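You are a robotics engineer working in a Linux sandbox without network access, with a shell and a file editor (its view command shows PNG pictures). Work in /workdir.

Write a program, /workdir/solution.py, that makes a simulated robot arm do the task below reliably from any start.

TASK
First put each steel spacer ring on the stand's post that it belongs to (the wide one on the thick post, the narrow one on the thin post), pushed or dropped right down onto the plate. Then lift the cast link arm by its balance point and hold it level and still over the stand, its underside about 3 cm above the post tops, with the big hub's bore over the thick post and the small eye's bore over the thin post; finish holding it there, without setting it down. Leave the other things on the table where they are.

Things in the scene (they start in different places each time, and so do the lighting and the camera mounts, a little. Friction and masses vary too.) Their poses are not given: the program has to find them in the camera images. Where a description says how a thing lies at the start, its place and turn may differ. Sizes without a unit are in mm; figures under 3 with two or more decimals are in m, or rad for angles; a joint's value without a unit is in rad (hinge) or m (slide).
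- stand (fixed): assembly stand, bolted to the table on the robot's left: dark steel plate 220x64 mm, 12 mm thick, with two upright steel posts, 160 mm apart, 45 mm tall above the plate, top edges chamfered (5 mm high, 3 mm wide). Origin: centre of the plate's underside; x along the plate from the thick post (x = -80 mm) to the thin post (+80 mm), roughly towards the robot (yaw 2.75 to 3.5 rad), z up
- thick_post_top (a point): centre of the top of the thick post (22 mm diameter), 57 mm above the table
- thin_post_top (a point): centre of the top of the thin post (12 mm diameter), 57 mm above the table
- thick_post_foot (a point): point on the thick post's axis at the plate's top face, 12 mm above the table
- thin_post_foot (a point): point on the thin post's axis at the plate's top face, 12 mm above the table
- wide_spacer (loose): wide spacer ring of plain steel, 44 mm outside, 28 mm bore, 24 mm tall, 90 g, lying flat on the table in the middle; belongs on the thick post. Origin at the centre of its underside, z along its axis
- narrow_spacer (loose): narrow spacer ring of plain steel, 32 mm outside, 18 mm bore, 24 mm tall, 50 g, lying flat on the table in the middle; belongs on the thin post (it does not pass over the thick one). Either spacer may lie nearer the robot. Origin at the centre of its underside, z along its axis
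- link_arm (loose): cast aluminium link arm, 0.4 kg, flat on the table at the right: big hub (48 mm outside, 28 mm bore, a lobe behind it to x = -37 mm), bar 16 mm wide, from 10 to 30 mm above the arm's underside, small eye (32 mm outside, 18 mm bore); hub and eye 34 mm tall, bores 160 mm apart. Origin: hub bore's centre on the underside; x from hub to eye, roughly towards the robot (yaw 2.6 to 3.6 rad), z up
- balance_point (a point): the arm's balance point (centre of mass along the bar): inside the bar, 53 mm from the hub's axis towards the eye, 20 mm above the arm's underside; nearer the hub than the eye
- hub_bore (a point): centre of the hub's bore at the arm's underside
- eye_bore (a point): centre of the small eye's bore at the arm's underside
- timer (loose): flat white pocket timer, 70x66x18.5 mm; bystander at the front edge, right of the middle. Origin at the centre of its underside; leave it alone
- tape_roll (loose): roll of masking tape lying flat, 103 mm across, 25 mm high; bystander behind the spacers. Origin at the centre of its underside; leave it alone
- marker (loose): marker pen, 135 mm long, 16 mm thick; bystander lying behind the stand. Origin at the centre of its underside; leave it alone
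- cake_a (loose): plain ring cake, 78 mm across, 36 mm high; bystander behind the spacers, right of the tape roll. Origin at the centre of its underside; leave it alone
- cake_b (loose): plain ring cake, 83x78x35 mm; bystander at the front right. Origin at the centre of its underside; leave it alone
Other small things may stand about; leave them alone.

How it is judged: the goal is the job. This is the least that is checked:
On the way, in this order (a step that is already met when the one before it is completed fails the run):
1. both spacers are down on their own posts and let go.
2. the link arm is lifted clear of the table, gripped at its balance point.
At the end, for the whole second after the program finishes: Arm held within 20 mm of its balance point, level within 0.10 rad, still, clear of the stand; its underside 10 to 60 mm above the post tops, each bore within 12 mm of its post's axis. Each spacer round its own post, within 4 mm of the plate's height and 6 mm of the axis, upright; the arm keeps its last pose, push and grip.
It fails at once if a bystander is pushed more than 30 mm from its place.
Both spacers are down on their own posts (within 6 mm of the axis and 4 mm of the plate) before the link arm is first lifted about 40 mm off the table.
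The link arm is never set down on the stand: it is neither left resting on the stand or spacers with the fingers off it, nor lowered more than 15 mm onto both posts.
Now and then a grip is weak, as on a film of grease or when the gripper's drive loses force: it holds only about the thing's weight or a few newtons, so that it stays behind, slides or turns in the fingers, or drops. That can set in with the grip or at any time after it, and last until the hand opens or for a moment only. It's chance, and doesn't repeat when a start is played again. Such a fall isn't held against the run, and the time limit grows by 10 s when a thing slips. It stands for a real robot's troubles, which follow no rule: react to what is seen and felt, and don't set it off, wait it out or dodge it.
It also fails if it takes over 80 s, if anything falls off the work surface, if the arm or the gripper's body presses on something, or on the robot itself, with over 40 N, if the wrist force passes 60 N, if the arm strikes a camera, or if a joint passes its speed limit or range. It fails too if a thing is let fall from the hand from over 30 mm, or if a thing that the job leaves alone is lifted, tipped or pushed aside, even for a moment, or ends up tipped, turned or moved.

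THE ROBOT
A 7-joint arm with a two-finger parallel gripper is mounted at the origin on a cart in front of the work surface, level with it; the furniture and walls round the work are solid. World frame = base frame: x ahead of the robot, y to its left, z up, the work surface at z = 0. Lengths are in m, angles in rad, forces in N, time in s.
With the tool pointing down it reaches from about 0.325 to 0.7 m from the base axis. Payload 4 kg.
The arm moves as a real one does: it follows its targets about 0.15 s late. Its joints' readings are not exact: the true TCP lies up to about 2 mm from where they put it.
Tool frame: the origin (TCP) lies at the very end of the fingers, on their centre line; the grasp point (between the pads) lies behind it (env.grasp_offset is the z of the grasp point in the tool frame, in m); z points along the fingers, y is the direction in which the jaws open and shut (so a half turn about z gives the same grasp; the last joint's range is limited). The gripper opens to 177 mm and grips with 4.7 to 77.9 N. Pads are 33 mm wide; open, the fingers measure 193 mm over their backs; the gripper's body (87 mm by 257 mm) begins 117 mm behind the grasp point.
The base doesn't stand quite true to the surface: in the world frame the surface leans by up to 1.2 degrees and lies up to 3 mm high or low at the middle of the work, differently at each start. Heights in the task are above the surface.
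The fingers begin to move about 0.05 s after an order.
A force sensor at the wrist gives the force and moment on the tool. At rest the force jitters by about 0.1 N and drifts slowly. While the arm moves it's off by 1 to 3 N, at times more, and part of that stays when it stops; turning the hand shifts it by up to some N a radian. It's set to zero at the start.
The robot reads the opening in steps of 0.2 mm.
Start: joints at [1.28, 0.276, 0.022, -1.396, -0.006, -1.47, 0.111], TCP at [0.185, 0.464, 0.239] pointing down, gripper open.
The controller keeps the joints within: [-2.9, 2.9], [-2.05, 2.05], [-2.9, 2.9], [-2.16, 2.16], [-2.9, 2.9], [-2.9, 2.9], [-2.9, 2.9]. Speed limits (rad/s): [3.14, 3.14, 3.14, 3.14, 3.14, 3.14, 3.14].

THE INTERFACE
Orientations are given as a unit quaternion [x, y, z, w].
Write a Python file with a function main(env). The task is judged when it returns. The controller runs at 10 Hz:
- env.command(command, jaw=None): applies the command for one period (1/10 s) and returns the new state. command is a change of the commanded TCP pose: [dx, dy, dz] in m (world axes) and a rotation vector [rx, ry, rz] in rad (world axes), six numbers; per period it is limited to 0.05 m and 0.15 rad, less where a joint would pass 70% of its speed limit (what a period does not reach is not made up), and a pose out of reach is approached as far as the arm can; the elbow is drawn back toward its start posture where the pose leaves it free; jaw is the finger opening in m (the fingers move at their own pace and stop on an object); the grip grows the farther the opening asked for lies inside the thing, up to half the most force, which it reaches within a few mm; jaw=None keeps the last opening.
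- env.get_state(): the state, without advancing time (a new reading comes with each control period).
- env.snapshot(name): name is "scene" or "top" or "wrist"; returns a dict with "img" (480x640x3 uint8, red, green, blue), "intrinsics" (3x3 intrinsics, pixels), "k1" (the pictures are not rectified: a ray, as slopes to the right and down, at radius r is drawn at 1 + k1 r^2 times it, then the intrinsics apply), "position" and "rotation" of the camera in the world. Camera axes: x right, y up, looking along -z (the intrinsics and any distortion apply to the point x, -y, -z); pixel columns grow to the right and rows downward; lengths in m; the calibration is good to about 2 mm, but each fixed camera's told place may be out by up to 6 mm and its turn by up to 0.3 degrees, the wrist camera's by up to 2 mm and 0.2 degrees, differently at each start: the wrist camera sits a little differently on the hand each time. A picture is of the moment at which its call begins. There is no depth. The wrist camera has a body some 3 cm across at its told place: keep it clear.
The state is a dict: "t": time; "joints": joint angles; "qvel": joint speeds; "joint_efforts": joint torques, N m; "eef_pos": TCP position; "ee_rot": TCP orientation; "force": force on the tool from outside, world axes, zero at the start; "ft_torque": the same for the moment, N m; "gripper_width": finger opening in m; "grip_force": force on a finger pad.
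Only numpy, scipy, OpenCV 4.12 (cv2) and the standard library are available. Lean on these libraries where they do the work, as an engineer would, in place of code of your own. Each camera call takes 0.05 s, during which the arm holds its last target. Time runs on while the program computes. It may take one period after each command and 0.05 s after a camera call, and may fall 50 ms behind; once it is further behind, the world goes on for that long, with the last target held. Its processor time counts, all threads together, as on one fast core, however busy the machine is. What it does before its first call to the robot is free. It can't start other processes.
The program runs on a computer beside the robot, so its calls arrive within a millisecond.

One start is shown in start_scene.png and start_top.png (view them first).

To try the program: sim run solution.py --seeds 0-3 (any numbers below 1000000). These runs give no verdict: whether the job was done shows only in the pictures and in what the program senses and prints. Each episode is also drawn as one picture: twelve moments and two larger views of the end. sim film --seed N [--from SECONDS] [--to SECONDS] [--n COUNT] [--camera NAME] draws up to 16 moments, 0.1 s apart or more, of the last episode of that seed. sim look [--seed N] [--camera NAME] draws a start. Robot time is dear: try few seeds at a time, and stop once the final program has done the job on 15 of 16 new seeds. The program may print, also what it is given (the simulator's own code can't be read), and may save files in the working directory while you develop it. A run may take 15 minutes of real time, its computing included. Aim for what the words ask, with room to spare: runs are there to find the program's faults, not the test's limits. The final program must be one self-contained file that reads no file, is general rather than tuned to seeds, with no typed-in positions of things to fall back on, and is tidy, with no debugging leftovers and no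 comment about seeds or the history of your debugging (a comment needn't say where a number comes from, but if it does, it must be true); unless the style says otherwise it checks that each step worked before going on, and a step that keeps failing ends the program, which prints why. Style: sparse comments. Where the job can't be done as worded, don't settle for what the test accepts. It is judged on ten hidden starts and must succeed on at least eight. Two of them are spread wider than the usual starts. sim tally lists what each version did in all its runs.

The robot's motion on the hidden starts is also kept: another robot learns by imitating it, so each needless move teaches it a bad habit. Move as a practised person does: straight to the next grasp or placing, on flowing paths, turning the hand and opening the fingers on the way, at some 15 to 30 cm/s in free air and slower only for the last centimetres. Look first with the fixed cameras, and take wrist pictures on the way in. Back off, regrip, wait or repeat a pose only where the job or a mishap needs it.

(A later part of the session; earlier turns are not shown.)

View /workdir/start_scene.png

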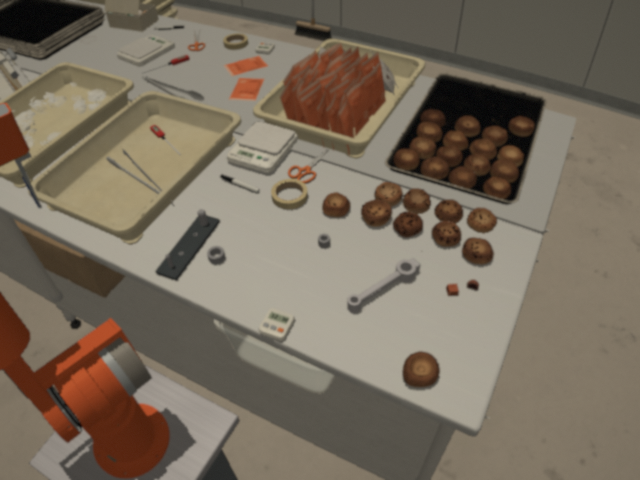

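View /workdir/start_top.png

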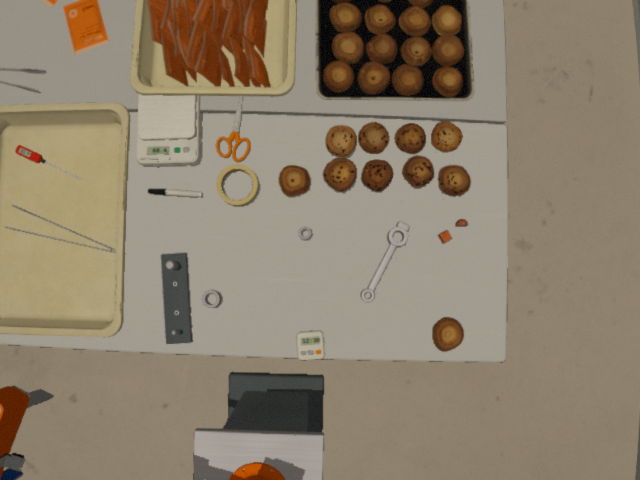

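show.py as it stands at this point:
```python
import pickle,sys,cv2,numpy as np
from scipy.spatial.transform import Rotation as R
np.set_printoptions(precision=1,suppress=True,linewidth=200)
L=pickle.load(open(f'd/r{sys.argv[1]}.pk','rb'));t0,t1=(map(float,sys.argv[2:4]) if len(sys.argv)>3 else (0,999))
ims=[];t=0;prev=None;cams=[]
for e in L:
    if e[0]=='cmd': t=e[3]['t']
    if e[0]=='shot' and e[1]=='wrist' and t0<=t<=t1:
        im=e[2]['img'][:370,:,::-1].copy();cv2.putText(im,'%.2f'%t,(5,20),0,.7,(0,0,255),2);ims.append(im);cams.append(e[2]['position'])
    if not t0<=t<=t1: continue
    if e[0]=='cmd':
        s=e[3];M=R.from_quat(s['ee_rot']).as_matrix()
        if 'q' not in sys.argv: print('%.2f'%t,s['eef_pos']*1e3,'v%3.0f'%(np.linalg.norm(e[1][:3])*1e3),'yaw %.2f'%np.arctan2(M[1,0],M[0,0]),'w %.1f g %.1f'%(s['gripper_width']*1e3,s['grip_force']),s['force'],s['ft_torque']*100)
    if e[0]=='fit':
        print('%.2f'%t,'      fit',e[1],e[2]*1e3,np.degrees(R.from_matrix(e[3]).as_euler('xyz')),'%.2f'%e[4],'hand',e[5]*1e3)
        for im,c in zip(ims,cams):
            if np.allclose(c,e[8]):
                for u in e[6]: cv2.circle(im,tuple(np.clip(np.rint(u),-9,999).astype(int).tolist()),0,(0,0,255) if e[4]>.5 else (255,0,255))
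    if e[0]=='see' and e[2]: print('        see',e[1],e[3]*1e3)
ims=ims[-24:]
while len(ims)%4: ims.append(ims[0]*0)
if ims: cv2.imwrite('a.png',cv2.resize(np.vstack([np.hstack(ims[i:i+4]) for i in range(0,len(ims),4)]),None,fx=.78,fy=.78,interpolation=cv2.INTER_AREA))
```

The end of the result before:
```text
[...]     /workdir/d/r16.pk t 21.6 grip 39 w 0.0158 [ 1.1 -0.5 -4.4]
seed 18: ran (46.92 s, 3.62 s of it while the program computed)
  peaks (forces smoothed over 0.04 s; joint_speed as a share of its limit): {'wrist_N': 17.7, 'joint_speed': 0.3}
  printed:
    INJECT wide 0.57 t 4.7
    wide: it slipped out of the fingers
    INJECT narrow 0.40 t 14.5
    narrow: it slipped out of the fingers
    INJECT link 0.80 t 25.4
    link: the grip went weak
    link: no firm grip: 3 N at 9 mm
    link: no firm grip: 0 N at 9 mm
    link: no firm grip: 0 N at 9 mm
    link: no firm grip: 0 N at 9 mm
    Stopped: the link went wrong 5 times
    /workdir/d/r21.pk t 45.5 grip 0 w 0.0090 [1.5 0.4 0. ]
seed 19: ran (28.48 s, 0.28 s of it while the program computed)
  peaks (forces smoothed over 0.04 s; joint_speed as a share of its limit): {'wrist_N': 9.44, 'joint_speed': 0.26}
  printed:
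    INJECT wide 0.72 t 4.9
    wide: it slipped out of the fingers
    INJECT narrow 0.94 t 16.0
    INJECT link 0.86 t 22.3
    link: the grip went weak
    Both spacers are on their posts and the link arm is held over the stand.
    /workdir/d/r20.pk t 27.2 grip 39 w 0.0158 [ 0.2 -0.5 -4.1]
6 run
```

```bash
cd /workdir; python3 show.py 17 10 20 q; cp a.png a1.png; python3 show.py 18 5 9 ; cp a.png a2.png; python3 show.py 19 10 14; python3 show.py 21 25 33 q
```

View /workdir/a1.png

View /workdir/a2.png

View /workdir/a.png

```text
11.31       fit <lambda> [579.1 230.7  10.3] [-0. -0. -0.] 0.73 hand [  1.   -3.  -38.6]
13.41       fit <lambda> [421.4 190.8   9.5] [0. 0. 0.] 0.00 hand [-96.1 363.6 -28. ]
13.41       fit <lambda> [679.9 -78.8  -0.5] [-0.1 -0.3 -0. ] 0.85 hand [  1.4   3.  -35.6]
13.41       fit <lambda> [679.8 -78.9  -0.9] [-0.2 -0.5 -0.1] 0.85 hand [  1.3   3.  -36. ]
        see narrow [679.8 -78.9  -0.9]
13.81       fit <lambda> [679.8 -78.9  -1. ] [-0.1 -0.8  0.1] 0.81 hand [ -0.3   4.3 -49.4]
        see narrow [679.8 -78.9  -1. ]
14.36       fit <lambda> [680.  -78.6  -0.7] [ 0.  -1.   0.2] 0.79 hand [ -1.6   3.3 -94.2]
        see narrow [679.9 -78.7  -0.7]
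15.21       fit <lambda> [-1.5  0.1 -9.4] [ 0. -0.  0.] 0.87 hand [-1.5  0.1 -9.4]
15.21       fit <lambda> [ -1.8  -0.  -10.8] [-0.  -0.3  0. ] 0.87 hand [ -1.8  -0.  -10.8]
15.66       fit <lambda> [-1.5 -0.1 -9.4] [ 0. -0.  0.] 0.87 hand [-1.5 -0.1 -9.4]
16.31       fit <lambda> [-1.5 -0.  -9.4] [ 0. -0.  0.] 0.90 hand [-1.5 -0.  -9.4]
16.31       fit stand_edges [500.  211.8  -2.5] [   0.3    0.3 -165.6] 0.89 hand [ -17.2  238.9 -100.8]
        see stand [499.7 211.3  -1.8]
16.76       fit <lambda> [-1.6  0.  -9.4] [-0. -0.  0.] 0.89 hand [-1.6  0.  -9.4]
16.76       fit stand_edges [500.  210.7  -2.1] [   0.7    0.5 -165.5] 0.88 hand [  20.3  134.3 -101.1]
        see stand [499.7 210.9  -2.1]
17.11       fit <lambda> [ 5.6  2.9 -9.4] [-0. -0. -0.] 0.22 hand [ 5.6  2.9 -9.4]
17.11       fit <lambda> [  5.3   3.1 -12. ] [-0.  -1.5  0. ] 0.21 hand [  5.3   3.1 -12. ]
17.91       fit <lambda> [421.  188.2   9.5] [ 0. -0. -0.] 0.12 hand [  34.5   33.6 -114.9]
17.91       fit <lambda> [574.7 230.3  10.2] [ 0.1  0.  -0. ] 0.50 hand [ 192.5   13.2 -114.3]
17.91       fit <lambda> [472.  129.5  -1.8] [-0.1 -0.  -0. ] 0.34 hand [  58.9  -40.3 -126.5]
17.91       fit <lambda> [507.5  90.   -1.5] [ 0.  0. -0.] 0.16 hand [  76.5  -90.3 -126.3]
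17.91       fit <lambda> [508.  308.   -1.9] [0. 0. 0.] 0.00 hand [ 160.9  110.6 -126.2]
17.91       fit <lambda> [427.8 283.   -1.9] [-0.  0.  0.] 0.16 hand [  77.3  118.5 -126.2]
17.91       fit <lambda> [571.8 230.   18.9] [3.8 0.9 0. ] 0.58 hand [ 189.7   14.  -105.6]
17.91       fit <lambda> [472.2 128.4  -8.4] [-0.5 -0.7  0. ] 0.34 hand [  58.7  -41.3 -133. ]
17.91       fit <lambda> [507.3  90.4  -1.6] [1.5 1.1 0. ] 0.16 hand [  76.4  -89.9 -126.4]
17.91       fit <lambda> [508.  308.   -1.9] [0. 0. 0.] 0.00 hand [ 160.9  110.6 -126.2]
17.91       fit <lambda> [428.  282.4  -1.8] [-1.8 -0.3  0. ] 0.16 hand [  77.2  117.8 -126. ]
18.79       fit <lambda> [425.2 191.4   9.5] [0. 0. 0.] 0.15 hand [  94.1   36.2 -181. ]
18.79       fit <lambda> [472.  124.4  -1.6] [ 0.2 -0.1 -0. ] 0.30 hand [ 111.3  -43.7 -191.9]
18.79       fit <lambda> [386.2 -97.5  -1.2] [-0.1  0.   0. ] 0.35 hand [ -54.1 -214.8 -192. ]
18.79       fit <lambda> [ 546.  -128.    -0.7] [0. 0. 0.] 0.00 hand [  81.3 -305.  -190.7]
18.79       fit <lambda> [478.4  76.4  -1.5] [ 0.  -0.1 -0. ] 0.18 hand [  98.5  -90.3 -191.8]
18.79       fit <lambda> [396.8 272.2  -1.9] [ 0.  -0.1 -0. ] 0.18 hand [  99.4  121.8 -192.5]
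18.79       fit <lambda> [472.6 125.3  -0.5] [ 3.4 -1.8 -0.1] 0.28 hand [ 112.1  -43.1 -190.8]
18.79       fit <lambda> [382.1 -99.8  -5.5] [0.1 9.3 0. ] 0.34 hand [ -58.7 -215.3 -196.4]
18.79       fit <lambda> [ 550.9 -123.5   -1.8] [5.3 0.9 0. ] 0.31 hand [  87.6 -302.7 -191.8]
18.79       fit <lambda> [478.7  77.7  -2.1] [ 4.4 -1.1 -0.1] 0.17 hand [  99.3  -89.3 -192.4]
18.79       fit <lambda> [397.5 271.6  -0.8] [-1.1 -2.   0. ] 0.18 hand [  99.8  120.9 -191.5]
19.78       fit <lambda> [424.6 189.9   9.5] [-0.  0. -0.] 0.13 hand [  35.    32.4 -282.9]
19.78       fit <lambda> [678. -72.   0.] [0. 0. 0.] 0.00 hand [ 164.2 -308.4 -293.6]
19.78       fit <lambda> [583.9 236.9  10.2] [-0.1 -0.1  0. ] 0.48 hand [ 200.    12.5 -283.6]
19.78       fit <lambda> [473.6 131.2  -1.8] [-0. -0. -0.] 0.43 hand [  56.8  -41.  -294.4]
19.78       fit <lambda> [ 550.  -130.    -0.7] [0. 0. 0.] 0.00 hand [  23.7 -311.1 -293.2]
19.78       fit <lambda> [ 385.1 -128.2   -1.1] [-0.  -0.1 -0. ] 0.44 hand [-127.  -244.2 -292.4]
19.78       fit <lambda> [469.3 312.7  -1.9] [ 0.1 -0.1 -0. ] 0.19 hand [ 124.6  127.5 -295. ]
19.78       fit <lambda> [582.5 236.6  19.2] [ 3.3 -3.2 -0.1] 0.50 hand [ 198.7   12.8 -274.5]
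19.78       fit <lambda> [473.8 129.3  -1.3] [-5.4 -0.7  0. ] 0.47 hand [  56.2  -42.8 -294. ]
19.78       fit <lambda> [ 550.7 -121.2   -1.6] [12.8  4.9  0.7] 0.25 hand [  27.8 -303.3 -294.1]
19.78       fit <lambda> [ 386.3 -128.4    0.3] [-3.5 -5.   0.1] 0.39 hand [-126.  -244.9 -291. ]
19.78       fit <lambda> [471.  312.5  -2.2] [-0.8 -4.6  0. ] 0.18 hand [ 126.1  126.6 -295.4]
5.08 [493.9 226.9  74.5] v  7 yaw 0.60 w 34.5 g 0.0 [-0.5  0.6 -0.4] [ 0.6  4.2 -3.2]
5.18 [493.2 227.2  67.2] v  7 yaw 0.60 w 30.4 g 0.0 [-0.7 -0.   0.1] [ 0.4  2.2 -2.1]
5.28 [492.9 227.2  60.1] v  7 yaw 0.60 w 25.7 g 0.0 [-1.2  0.2 -0.4] [-1.9  3.4 -2.9]
5.38 [492.6 227.   53.6] v  3 yaw 0.60 w 25.0 g 0.0 [-1.1 -0.3 -0.4] [-0.7  2.7 -1.3]
5.48 [492.6 226.5  49.3] v  1 yaw 0.60 w 25.0 g 0.0 [-0.9 -0.1 -0.3] [-1.8  2.2 -2.2]
5.58 [493.  225.8  47.2] v  0 yaw 0.59 w 29.3 g 0.0 [-0.8  0.2 -0.1] [ 1.5  1.9 -2.3]
5.68 [493.2 225.4  46.6] v  0 yaw 0.59 w 45.2 g 0.0 [-1.   0.2  0.1] [-1.5  3.  -1.5]
5.78 [493.  226.   46.3] v  4 yaw 0.59 w 49.4 g 0.0 [-0.9  0.1 -0.1] [ 0.2  2.1 -2.1]
5.88 [491.1 225.3  46.6] v 11 yaw 0.59 w 49.9 g 0.0 [-0.9  0.3 -1.9] [ 1.4  2.3 -2. ]
5.98 [488.9 224.2  55.1] v 17 yaw 0.60 w 50.1 g 0.0 [-1.1  1.  -1.2] [ 1.4  2.7 -1.8]
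6.08 [491.7 224.6  70.1] v 15 yaw 0.60 w 50.1 g 0.0 [-1.4  0.3  0.2] [ 1.4  3.9 -3. ]
6.23 [491.6 218.7  87.7] v 19 yaw 0.60 w 54.4 g 0.0 [-0.8  1.  -0.1] [ 9.   1.3 -3.4]
6.23       fit <lambda> [493.3 224.8  14.4] [-0. -0. -0.] 0.65 hand [  1.7  -0.7 -55.7]
6.33 [492.5 207.3  96.9] v 26 yaw 0.59 w 61.0 g 0.0 [-0.6  1.4  1.1] [13.1  8.8 -2.3]
6.43 [493.9 185.2 104.3] v 27 yaw 0.57 w 61.8 g 0.0 [ 0.3 -0.4  0.8] [ 5.2  1.7 -3.7]
6.58 [490.9 146.9 107.3] v 27 yaw 0.51 w 62.1 g 0.0 [-1.6 -1.9  0.5] [-15.8   9.1  -4.4]
6.68 [489.9 130.7 106.8] v 27 yaw 0.49 w 62.1 g 0.0 [-1.8  3.1 -0.2] [29.9 11.4 -0.2]
6.83 [489.4  94.2 105.3] v 22 yaw 0.43 w 62.1 g 0.0 [-0.4 -2.   1. ] [-17.1   0.3  -3.6]
6.93 [489.3  82.   99.7] v 19 yaw 0.42 w 62.1 g 0.0 [-1.4 -0.3  0.3] [ 2.3  2.9 -3.2]
7.03 [489.9  66.6  91.2] v 19 yaw 0.41 w 62.1 g 0.0 [-1.1  0.7  0. ] [-1.7  4.6 -3.1]
7.18 [488.4  51.4  72.7] v 22 yaw 0.40 w 62.1 g 0.0 [-1.3  0.6  0.6] [ 1.9  4.6 -2.5]
7.28 [489.1  47.1  57.1] v 10 yaw 0.39 w 62.1 g 0.0 [-1.3 -1.1 -1.1] [-8.9  1.3 -3.3]
7.38 [488.5  45.2  44.8] v  4 yaw 0.39 w 62.1 g 0.0 [-0.7 -0.2 -0.5] [-1.6  4.4 -4.1]
7.48 [488.2  45.1  38. ] v  4 yaw 0.39 w 62.1 g 0.0 [-1.4 -0.  -0.8] [-0.6  5.1 -5.2]
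7.58 [488.3  46.   37.4] v 10 yaw 0.39 w 62.1 g 0.0 [-1.2  0.   0.1] [-0.2  4.2 -4.4]
7.68 [485.4  45.7  41.2] v  4 yaw 0.39 w 62.1 g 0.0 [-1.   0.4 -0.4] [ 0.8  5.3 -3.6]
7.68       fit <lambda> [649.4 205.1  14.3] [0. 0. 0.] 0.00 hand [212.8  84.  -25.9]
7.68       fit <lambda> [487.2  48.3   0.4] [-0.1  0.  -0. ] 0.76 hand [  2.9   1.6 -40.8]
7.68       fit <lambda> [487.2  48.4   0.6] [-0.2  0.   0. ] 0.76 hand [  2.9   1.6 -40.6]
        see wide [487.2  48.4   0.6]
7.83 [487.2  45.9  48.3] v  3 yaw 0.40 w 62.1 g 0.0 [-1.1 -0.   0.3] [ 0.4  1.6 -2.5]
7.93 [487.7  46.4  48.3] v 10 yaw 0.40 w 62.1 g 0.0 [-1.   0.1 -0.3] [-1.1  3.6 -1.6]
8.08 [491.1  47.6  41.7] v 13 yaw 0.40 w 62.1 g 0.0 [-1.1  0.5  0.3] [ 0.5  5.  -3.8]
8.08       fit <lambda> [487.2  48.4   0.7] [-0.2 -0.   0. ] 0.77 hand [  0.3   2.  -47.5]
        see wide [487.2  48.4   0.7]
8.18 [489.7  47.7  31.7] v  7 yaw 0.40 w 62.1 g 0.0 [-0.9 -0.2  0.4] [-0.3  4.5 -2. ]
8.28 [488.7  48.   22.7] v  6 yaw 0.40 w 62.1 g 0.0 [-1.5  0.1  0.2] [ 0.2  5.1 -3.2]
8.38 [488.1  48.3  15.7] v  3 yaw 0.40 w 62.1 g 0.0 [-0.8 -0.2  0. ] [-0.7  5.1 -4.4]
8.48 [487.8  48.6  11.3] v  0 yaw 0.40 w 62.1 g 0.0 [-1.4  0.4 -0.7] [ 0.7  4.7 -3.4]
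8.58 [487.7  49.    9.8] v  0 yaw 0.40 w 57.6 g 0.0 [-1.3  0.6 -0.3] [ 2.9  4.5 -3.1]
8.68 [487.8  48.9   9.5] v  0 yaw 0.39 w 42.8 g 39.2 [-1.5  0.6  1. ] [ 4.4  6.5 -3.1]
8.83 [487.8  48.9   9.5] v  4 yaw 0.40 w 42.6 g 39.0 [-1.4  0.8  3.8] [10.6  7.2 -4.9]
8.83       fit <lambda> [-1.   0.7 -8.8] [-0.  0.  0.] 0.80 hand [-1.   0.7 -8.8]
8.83       fit <lambda> [-0.7  0.8 -7.5] [-0.   0.2  0. ] 0.78 hand [-0.7  0.8 -7.5]
8.93 [486.2  48.5  10.1] v 11 yaw 0.40 w 42.6 g 38.9 [-0.6  0.3 -2.3] [ 0.6 -0.  -3.5]
10.00 [559.3  32.6 102.4] v 27 yaw 0.09 w 43.2 g 38.9 [ 1.2 -0.  -0.8] [-3.4  3.  -1.9]
10.10 [578.9  49.2 103. ] v 27 yaw 0.09 w 43.2 g 38.9 [-0.2 -1.6  0.8] [-1.2 -1.3 -2.5]
10.25 [604.5  72.3 102. ] v 22 yaw 0.09 w 43.2 g 38.9 [-0.5 -1.1  1. ] [ 1.8  1.1 -3. ]
10.25       fit <lambda> [-0.6  2.6 -9.2] [ 0. -0.  0.] 0.94 hand [-0.6  2.6 -9.2]
10.25       fit stand_edges [560.1 133.4   3.5] [  0.6  -0.1 159.4] 0.94 hand [-11.   85.6 -99.5]
        see stand [560.  133.4   3.8]
10.35 [617.   83.4  98.7] v 16 yaw 0.09 w 45.2 g 0.0 [-0.4 -0.5  0.4] [-1.8  0.6 -0.6]
10.50 [630.9  96.9  90. ] v  9 yaw 0.09 w 46.2 g 0.0 [ 0.9 -0.2  0.8] [ 5.8 -7.7 -1.8]
10.50       fit <lambda> [-0.7  2.6 -9.2] [ 0. -0.  0.] 0.82 hand [-0.7  2.6 -9.2]
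10.50       fit stand_edges [559.9 134.1   2.5] [  0.6  -0.7 159.5] 0.89 hand [-52.3  55.6 -96.3]
        see stand [559.9 133.6   4.4]
10.60 [633.4  99.9  83.6] v  7 yaw 0.09 w 41.9 g 0.0 [ 0.5 -0.3  0.7] [ 3.3 -3.3 -2.3]
10.70 [636.7 102.2  77.9] v  7 yaw 0.09 w 37.7 g 0.0 [ 1.4 -0.7  0.6] [ 3.4 -6.4 -1.9]
10.80 [637.5 103.1  71.7] v  3 yaw 0.09 w 37.0 g 0.0 [ 0.2 -0.5 -0. ] [ 1.2 -1.8 -0.8]
10.90 [637.  103.4  66.8] v  1 yaw 0.10 w 37.0 g 0.0 [ 0.3 -0.6 -0.1] [ 1.8 -0.8 -1.7]
11.00 [636.7 103.7  64.3] v  0 yaw 0.10 w 41.3 g 0.0 [ 0.2 -0.3  0.1] [-0.7 -2.  -1.9]
11.10 [636.6 104.1  63.5] v  0 yaw 0.10 w 57.1 g 0.0 [ 0.1 -0.7  0.3] [ 0.9 -1.4 -1.5]
11.20 [636.5 104.6  63.3] v  4 yaw 0.10 w 61.4 g 0.0 [ 0.4 -0.6  0.6] [ 0.5 -1.2 -2.4]
11.30 [634.8 104.6  63.3] v 11 yaw 0.10 w 57.6 g 0.0 [-0.  -0.9 -0.2] [ 2.1  3.8 -1.8]
11.40 [633.2 103.2  69.7] v 15 yaw 0.10 w 40.7 g 0.0 [ 0.9 -0.6 -1.2] [ 8.1 -0.9 -2.9]
11.50 [633.4  97.9  83.2] v 17 yaw 0.10 w 34.9 g 0.0 [1.1 0.3 0.7] [ 9.8 -3.6 -1.3]
11.65 [631.7  83.3  99.3] v 24 yaw 0.10 w 34.0 g 0.0 [-0.1 -0.5  0.8] [-1.   1.1 -3.1]
11.65       fit <lambda> [635.  105.7  16. ] [0. 0. 0.] 0.00 hand [  2.6   7.6 -67.2]
11.75 [628.2  68.7 106.1] v 11 yaw 0.10 w 34.0 g 0.0 [ 0.1 -1.3  1.3] [-2.6  2.2 -4.6]
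11.85 [624.1  52.6 109.7] v  5 yaw 0.09 w 34.0 g 0.0 [-0.5 -1.3  0.6] [-0.   0.5 -3.9]
11.95 [619.9  45.2 111.3] v  3 yaw 0.09 w 38.3 g 0.0 [-1.6 -1.3  0.8] [-2.3 15.2 -4. ]
12.05 [617.9  45.8 112. ] v  9 yaw 0.09 w 55.2 g 0.0 [ 0.2 -1.4  0.2] [-4.9 -2.5 -1.6]
12.15 [613.6  50.9 113.7] v 15 yaw 0.09 w 61.2 g 0.0 [ 0.6 -2.1 -0.1] [-5.4 -5.7 -2.7]
12.25 [605.9  61.6 116.9] v 19 yaw 0.09 w 61.8 g 0.0 [ 0.8 -1.4 -0.1] [-3.6 -4.4 -2.6]
12.35 [595.9  75.3 121.4] v 15 yaw 0.10 w 62.1 g 0.0 [-0.4 -0.3  0.5] [-0.9 -0.3 -1.5]
12.45 [586.4  90.  125.5] v  9 yaw 0.10 w 62.1 g 0.0 [-0.3  2.2  0.4] [21.8  4.9 -1. ]
12.55 [579.9  97.  128.2] v  3 yaw 0.10 w 62.1 g 0.0 [ 0.2 -0.5  0.6] [ 7.6  5.  -2.3]
12.55       fit <lambda> [633.  109.7  16. ] [ 0.  0. -0.] 0.34 hand [  54.1    7.3 -112.2]
12.55       fit <lambda> [633.1 109.7  15.7] [ 0.1  0.  -0. ] 0.34 hand [  54.2    7.3 -112.5]
12.55       fit <lambda> [602.6  62.    3.1] [ 0.   0.1 -0. ] 0.24 hand [  19.1  -37.2 -125. ]
12.55       fit <lambda> [551.6 -41.6   0.2] [ 0.3 -0.1  0. ] 0.66 hand [ -41.9 -135.2 -127.9]
12.55       fit <lambda> [551.6 -41.7  -0. ] [ 0.6 -0.2  0. ] 0.65 hand [ -41.9 -135.3 -128.1]
        see wide [551.6 -41.7  -0. ]
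12.80 [575.7 100.1 129.3] v  4 yaw 0.10 w 62.1 g 0.0 [ 0.5 -0.8  0.1] [ 0.7 -0.1 -1.8]
12.90 [575.1  98.5 128.4] v 11 yaw 0.10 w 62.1 g 0.0 [0.6 0.1 0.1] [10.5  0.4 -2.4]
13.05 [573.4  87.6 125.6] v 18 yaw 0.10 w 62.1 g 0.0 [0.6 0.5 0.9] [ 8.7 -2.3 -0.9]
13.05       fit <lambda> [552.5 -42.8  -0.3] [ 0.9 -0.3 -0. ] 0.69 hand [ -36.3 -138.5 -128.6]
        see wide [552.5 -42.7  -0.1]
13.15 [571.4  74.8 121.9] v 22 yaw 0.10 w 62.1 g 0.0 [0.8 0.8 1.1] [ 9.7 -2.2 -2.1]
13.25 [568.5  55.6 116.9] v 16 yaw 0.10 w 62.1 g 0.0 [ 0.7 -1.8  0.5] [-3.4 -0.1 -2.9]
13.35 [565.9  38.  112.5] v 10 yaw 0.09 w 62.1 g 0.0 [-0.1 -2.   0.4] [-1.   0.1 -0.8]
13.45 [564.   23.9 109.8] v 16 yaw 0.09 w 62.1 g 0.0 [ 0.2 -1.3 -0. ] [-1.   1.3 -2.3]
13.55 [561.9  13.  107.7] v 20 yaw 0.10 w 62.1 g 0.0 [-0.5  0.6 -0.4] [17.1  1.7 -2.5]
13.70 [558.4 -10.8 102.5] v 17 yaw 0.10 w 62.1 g 0.0 [ 0.6 -3.8 -0.7] [-19.7  -1.4  -3.3]
13.80 [557.2 -20.9  97.3] v 17 yaw 0.10 w 62.1 g 0.0 [ 0.1 -1.1  1.5] [ 0.2  3.6 -3.9]
13.95 [554.6 -32.7  83.6] v 17 yaw 0.10 w 62.1 g 0.0 [-0.2 -0.4  1.1] [-2.8  1.  -2.1]
13.95       fit <lambda> [552.7 -42.9  -0.5] [ 1.  -0.4 -0.8] 0.74 hand [ -7.  -21.4 -97.7]
        see wide [552.8 -42.9  -0.4]
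25.08       fit link_edges [51.8  0.4 -8.8] [  0.   -0.1 180. ] 0.56 hand [51.8  0.4 -8.8]
26.38       fit link_edges [572.8 116.9  40.6] [ -0.1   0.8 160.2] 0.29 hand [102.4  11.6 -85.1]
26.38       fit link_edges [570.9 120.    4.6] [  0.4  -0.3 162.6] 0.50 hand [  99.7   14.  -121.1]
26.38       fit link_edges [572.  119.5  11.2] [  1.9   1.7 162.8] 0.49 hand [ 100.8   13.9 -114.5]
26.38       fit link_edges [541.1  31.6  38. ] [   7.7    4.2 -178.4] 0.31 hand [ 99.8 -79.3 -87.8]
26.38       fit link_edges [552.6  35.3  44.2] [   6.2   -0.8 -179.4] 0.32 hand [109.6 -72.1 -81.6]
26.38       fit link_edges [571.2 120.    5.2] [  0.8  -0.3 162.7] 0.49 hand [  99.9   14.1 -120.5]
27.31       fit link_edges [571.9 119.7   5. ] [  0.7  -0.4 162.6] 0.56 hand [ 106.8   18.6 -123.3]
        see link [571.8 119.7   5. ]
27.86       fit link_edges [570.9 117.4   5.4] [  0.4  -0.5 162. ] 0.42 hand [ 62.8  -0.  -96. ]
29.56       fit link_edges [568.9 116.9  40.1] [ -0.2   0.5 160.7] 0.36 hand [50.4  4.9 25.5]
29.56       fit link_edges [565.9 118.1   4. ] [   0.1   -0.5 -136. ] 0.20 hand [ 47.2   5.6 -10.7]
29.56       fit link_edges [565.  118.2   1.4] [  -3.4   -1.4 -135.9] 0.24 hand [ 46.4   5.4 -13.2]
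29.56       fit link_edges [565.3 115.7  20. ] [  -2.8   -1.4 -131.9] 0.22 hand [47.4  2.9  5.4]
29.56       fit link_edges [571.  117.4  43.5] [   1.4   -2.4 -131.5] 0.24 hand [52.2  6.  28.9]
30.19       fit link_edges [569.3 120.3  40.4] [ -0.1   0.6 160.9] 0.35 hand [49.6  8.8 25.9]
30.19       fit link_edges [568.6 116.1   3.6] [   0.2   -0.2 -136.7] 0.22 hand [ 50.4   5.  -10.9]
30.19       fit link_edges [568.4 115.6   2. ] [   1.    -1.4 -137.1] 0.21 hand [ 50.4   4.5 -12.6]
30.19       fit link_edges [564.2 115.5  14.9] [   0.7   -2.5 -133. ] 0.18 hand [46.4  3.   0.3]
30.19       fit link_edges [569.5 117.   40.9] [   0.1   -2.1 -140.2] 0.25 hand [50.9  5.7 26.4]
32.10       fit link_edges [568.9 115.3  40.4] [ -0.2   0.9 161. ] 0.40 hand [ 153.6    2.3 -158.4]
32.10       fit link_edges [570.2 117.9   4.1] [ -0.3   0.1 161.8] 0.48 hand [ 154.2    5.4 -194.7]
32.10       fit link_edges [570.9 121.1   4. ] [ -5.4  -0.6 162. ] 0.48 hand [ 153.8    8.7 -194.8]
32.10       fit link_edges [573.9 118.7  25.8] [  0.3   0.8 145.7] 0.28 hand [ 157.3    7.1 -173. ]
32.10       fit link_edges [542.1  41.6  43.7] [  -1.6   -0.2 -177.6] 0.34 hand [ 151.2  -76.1 -155.7]
```

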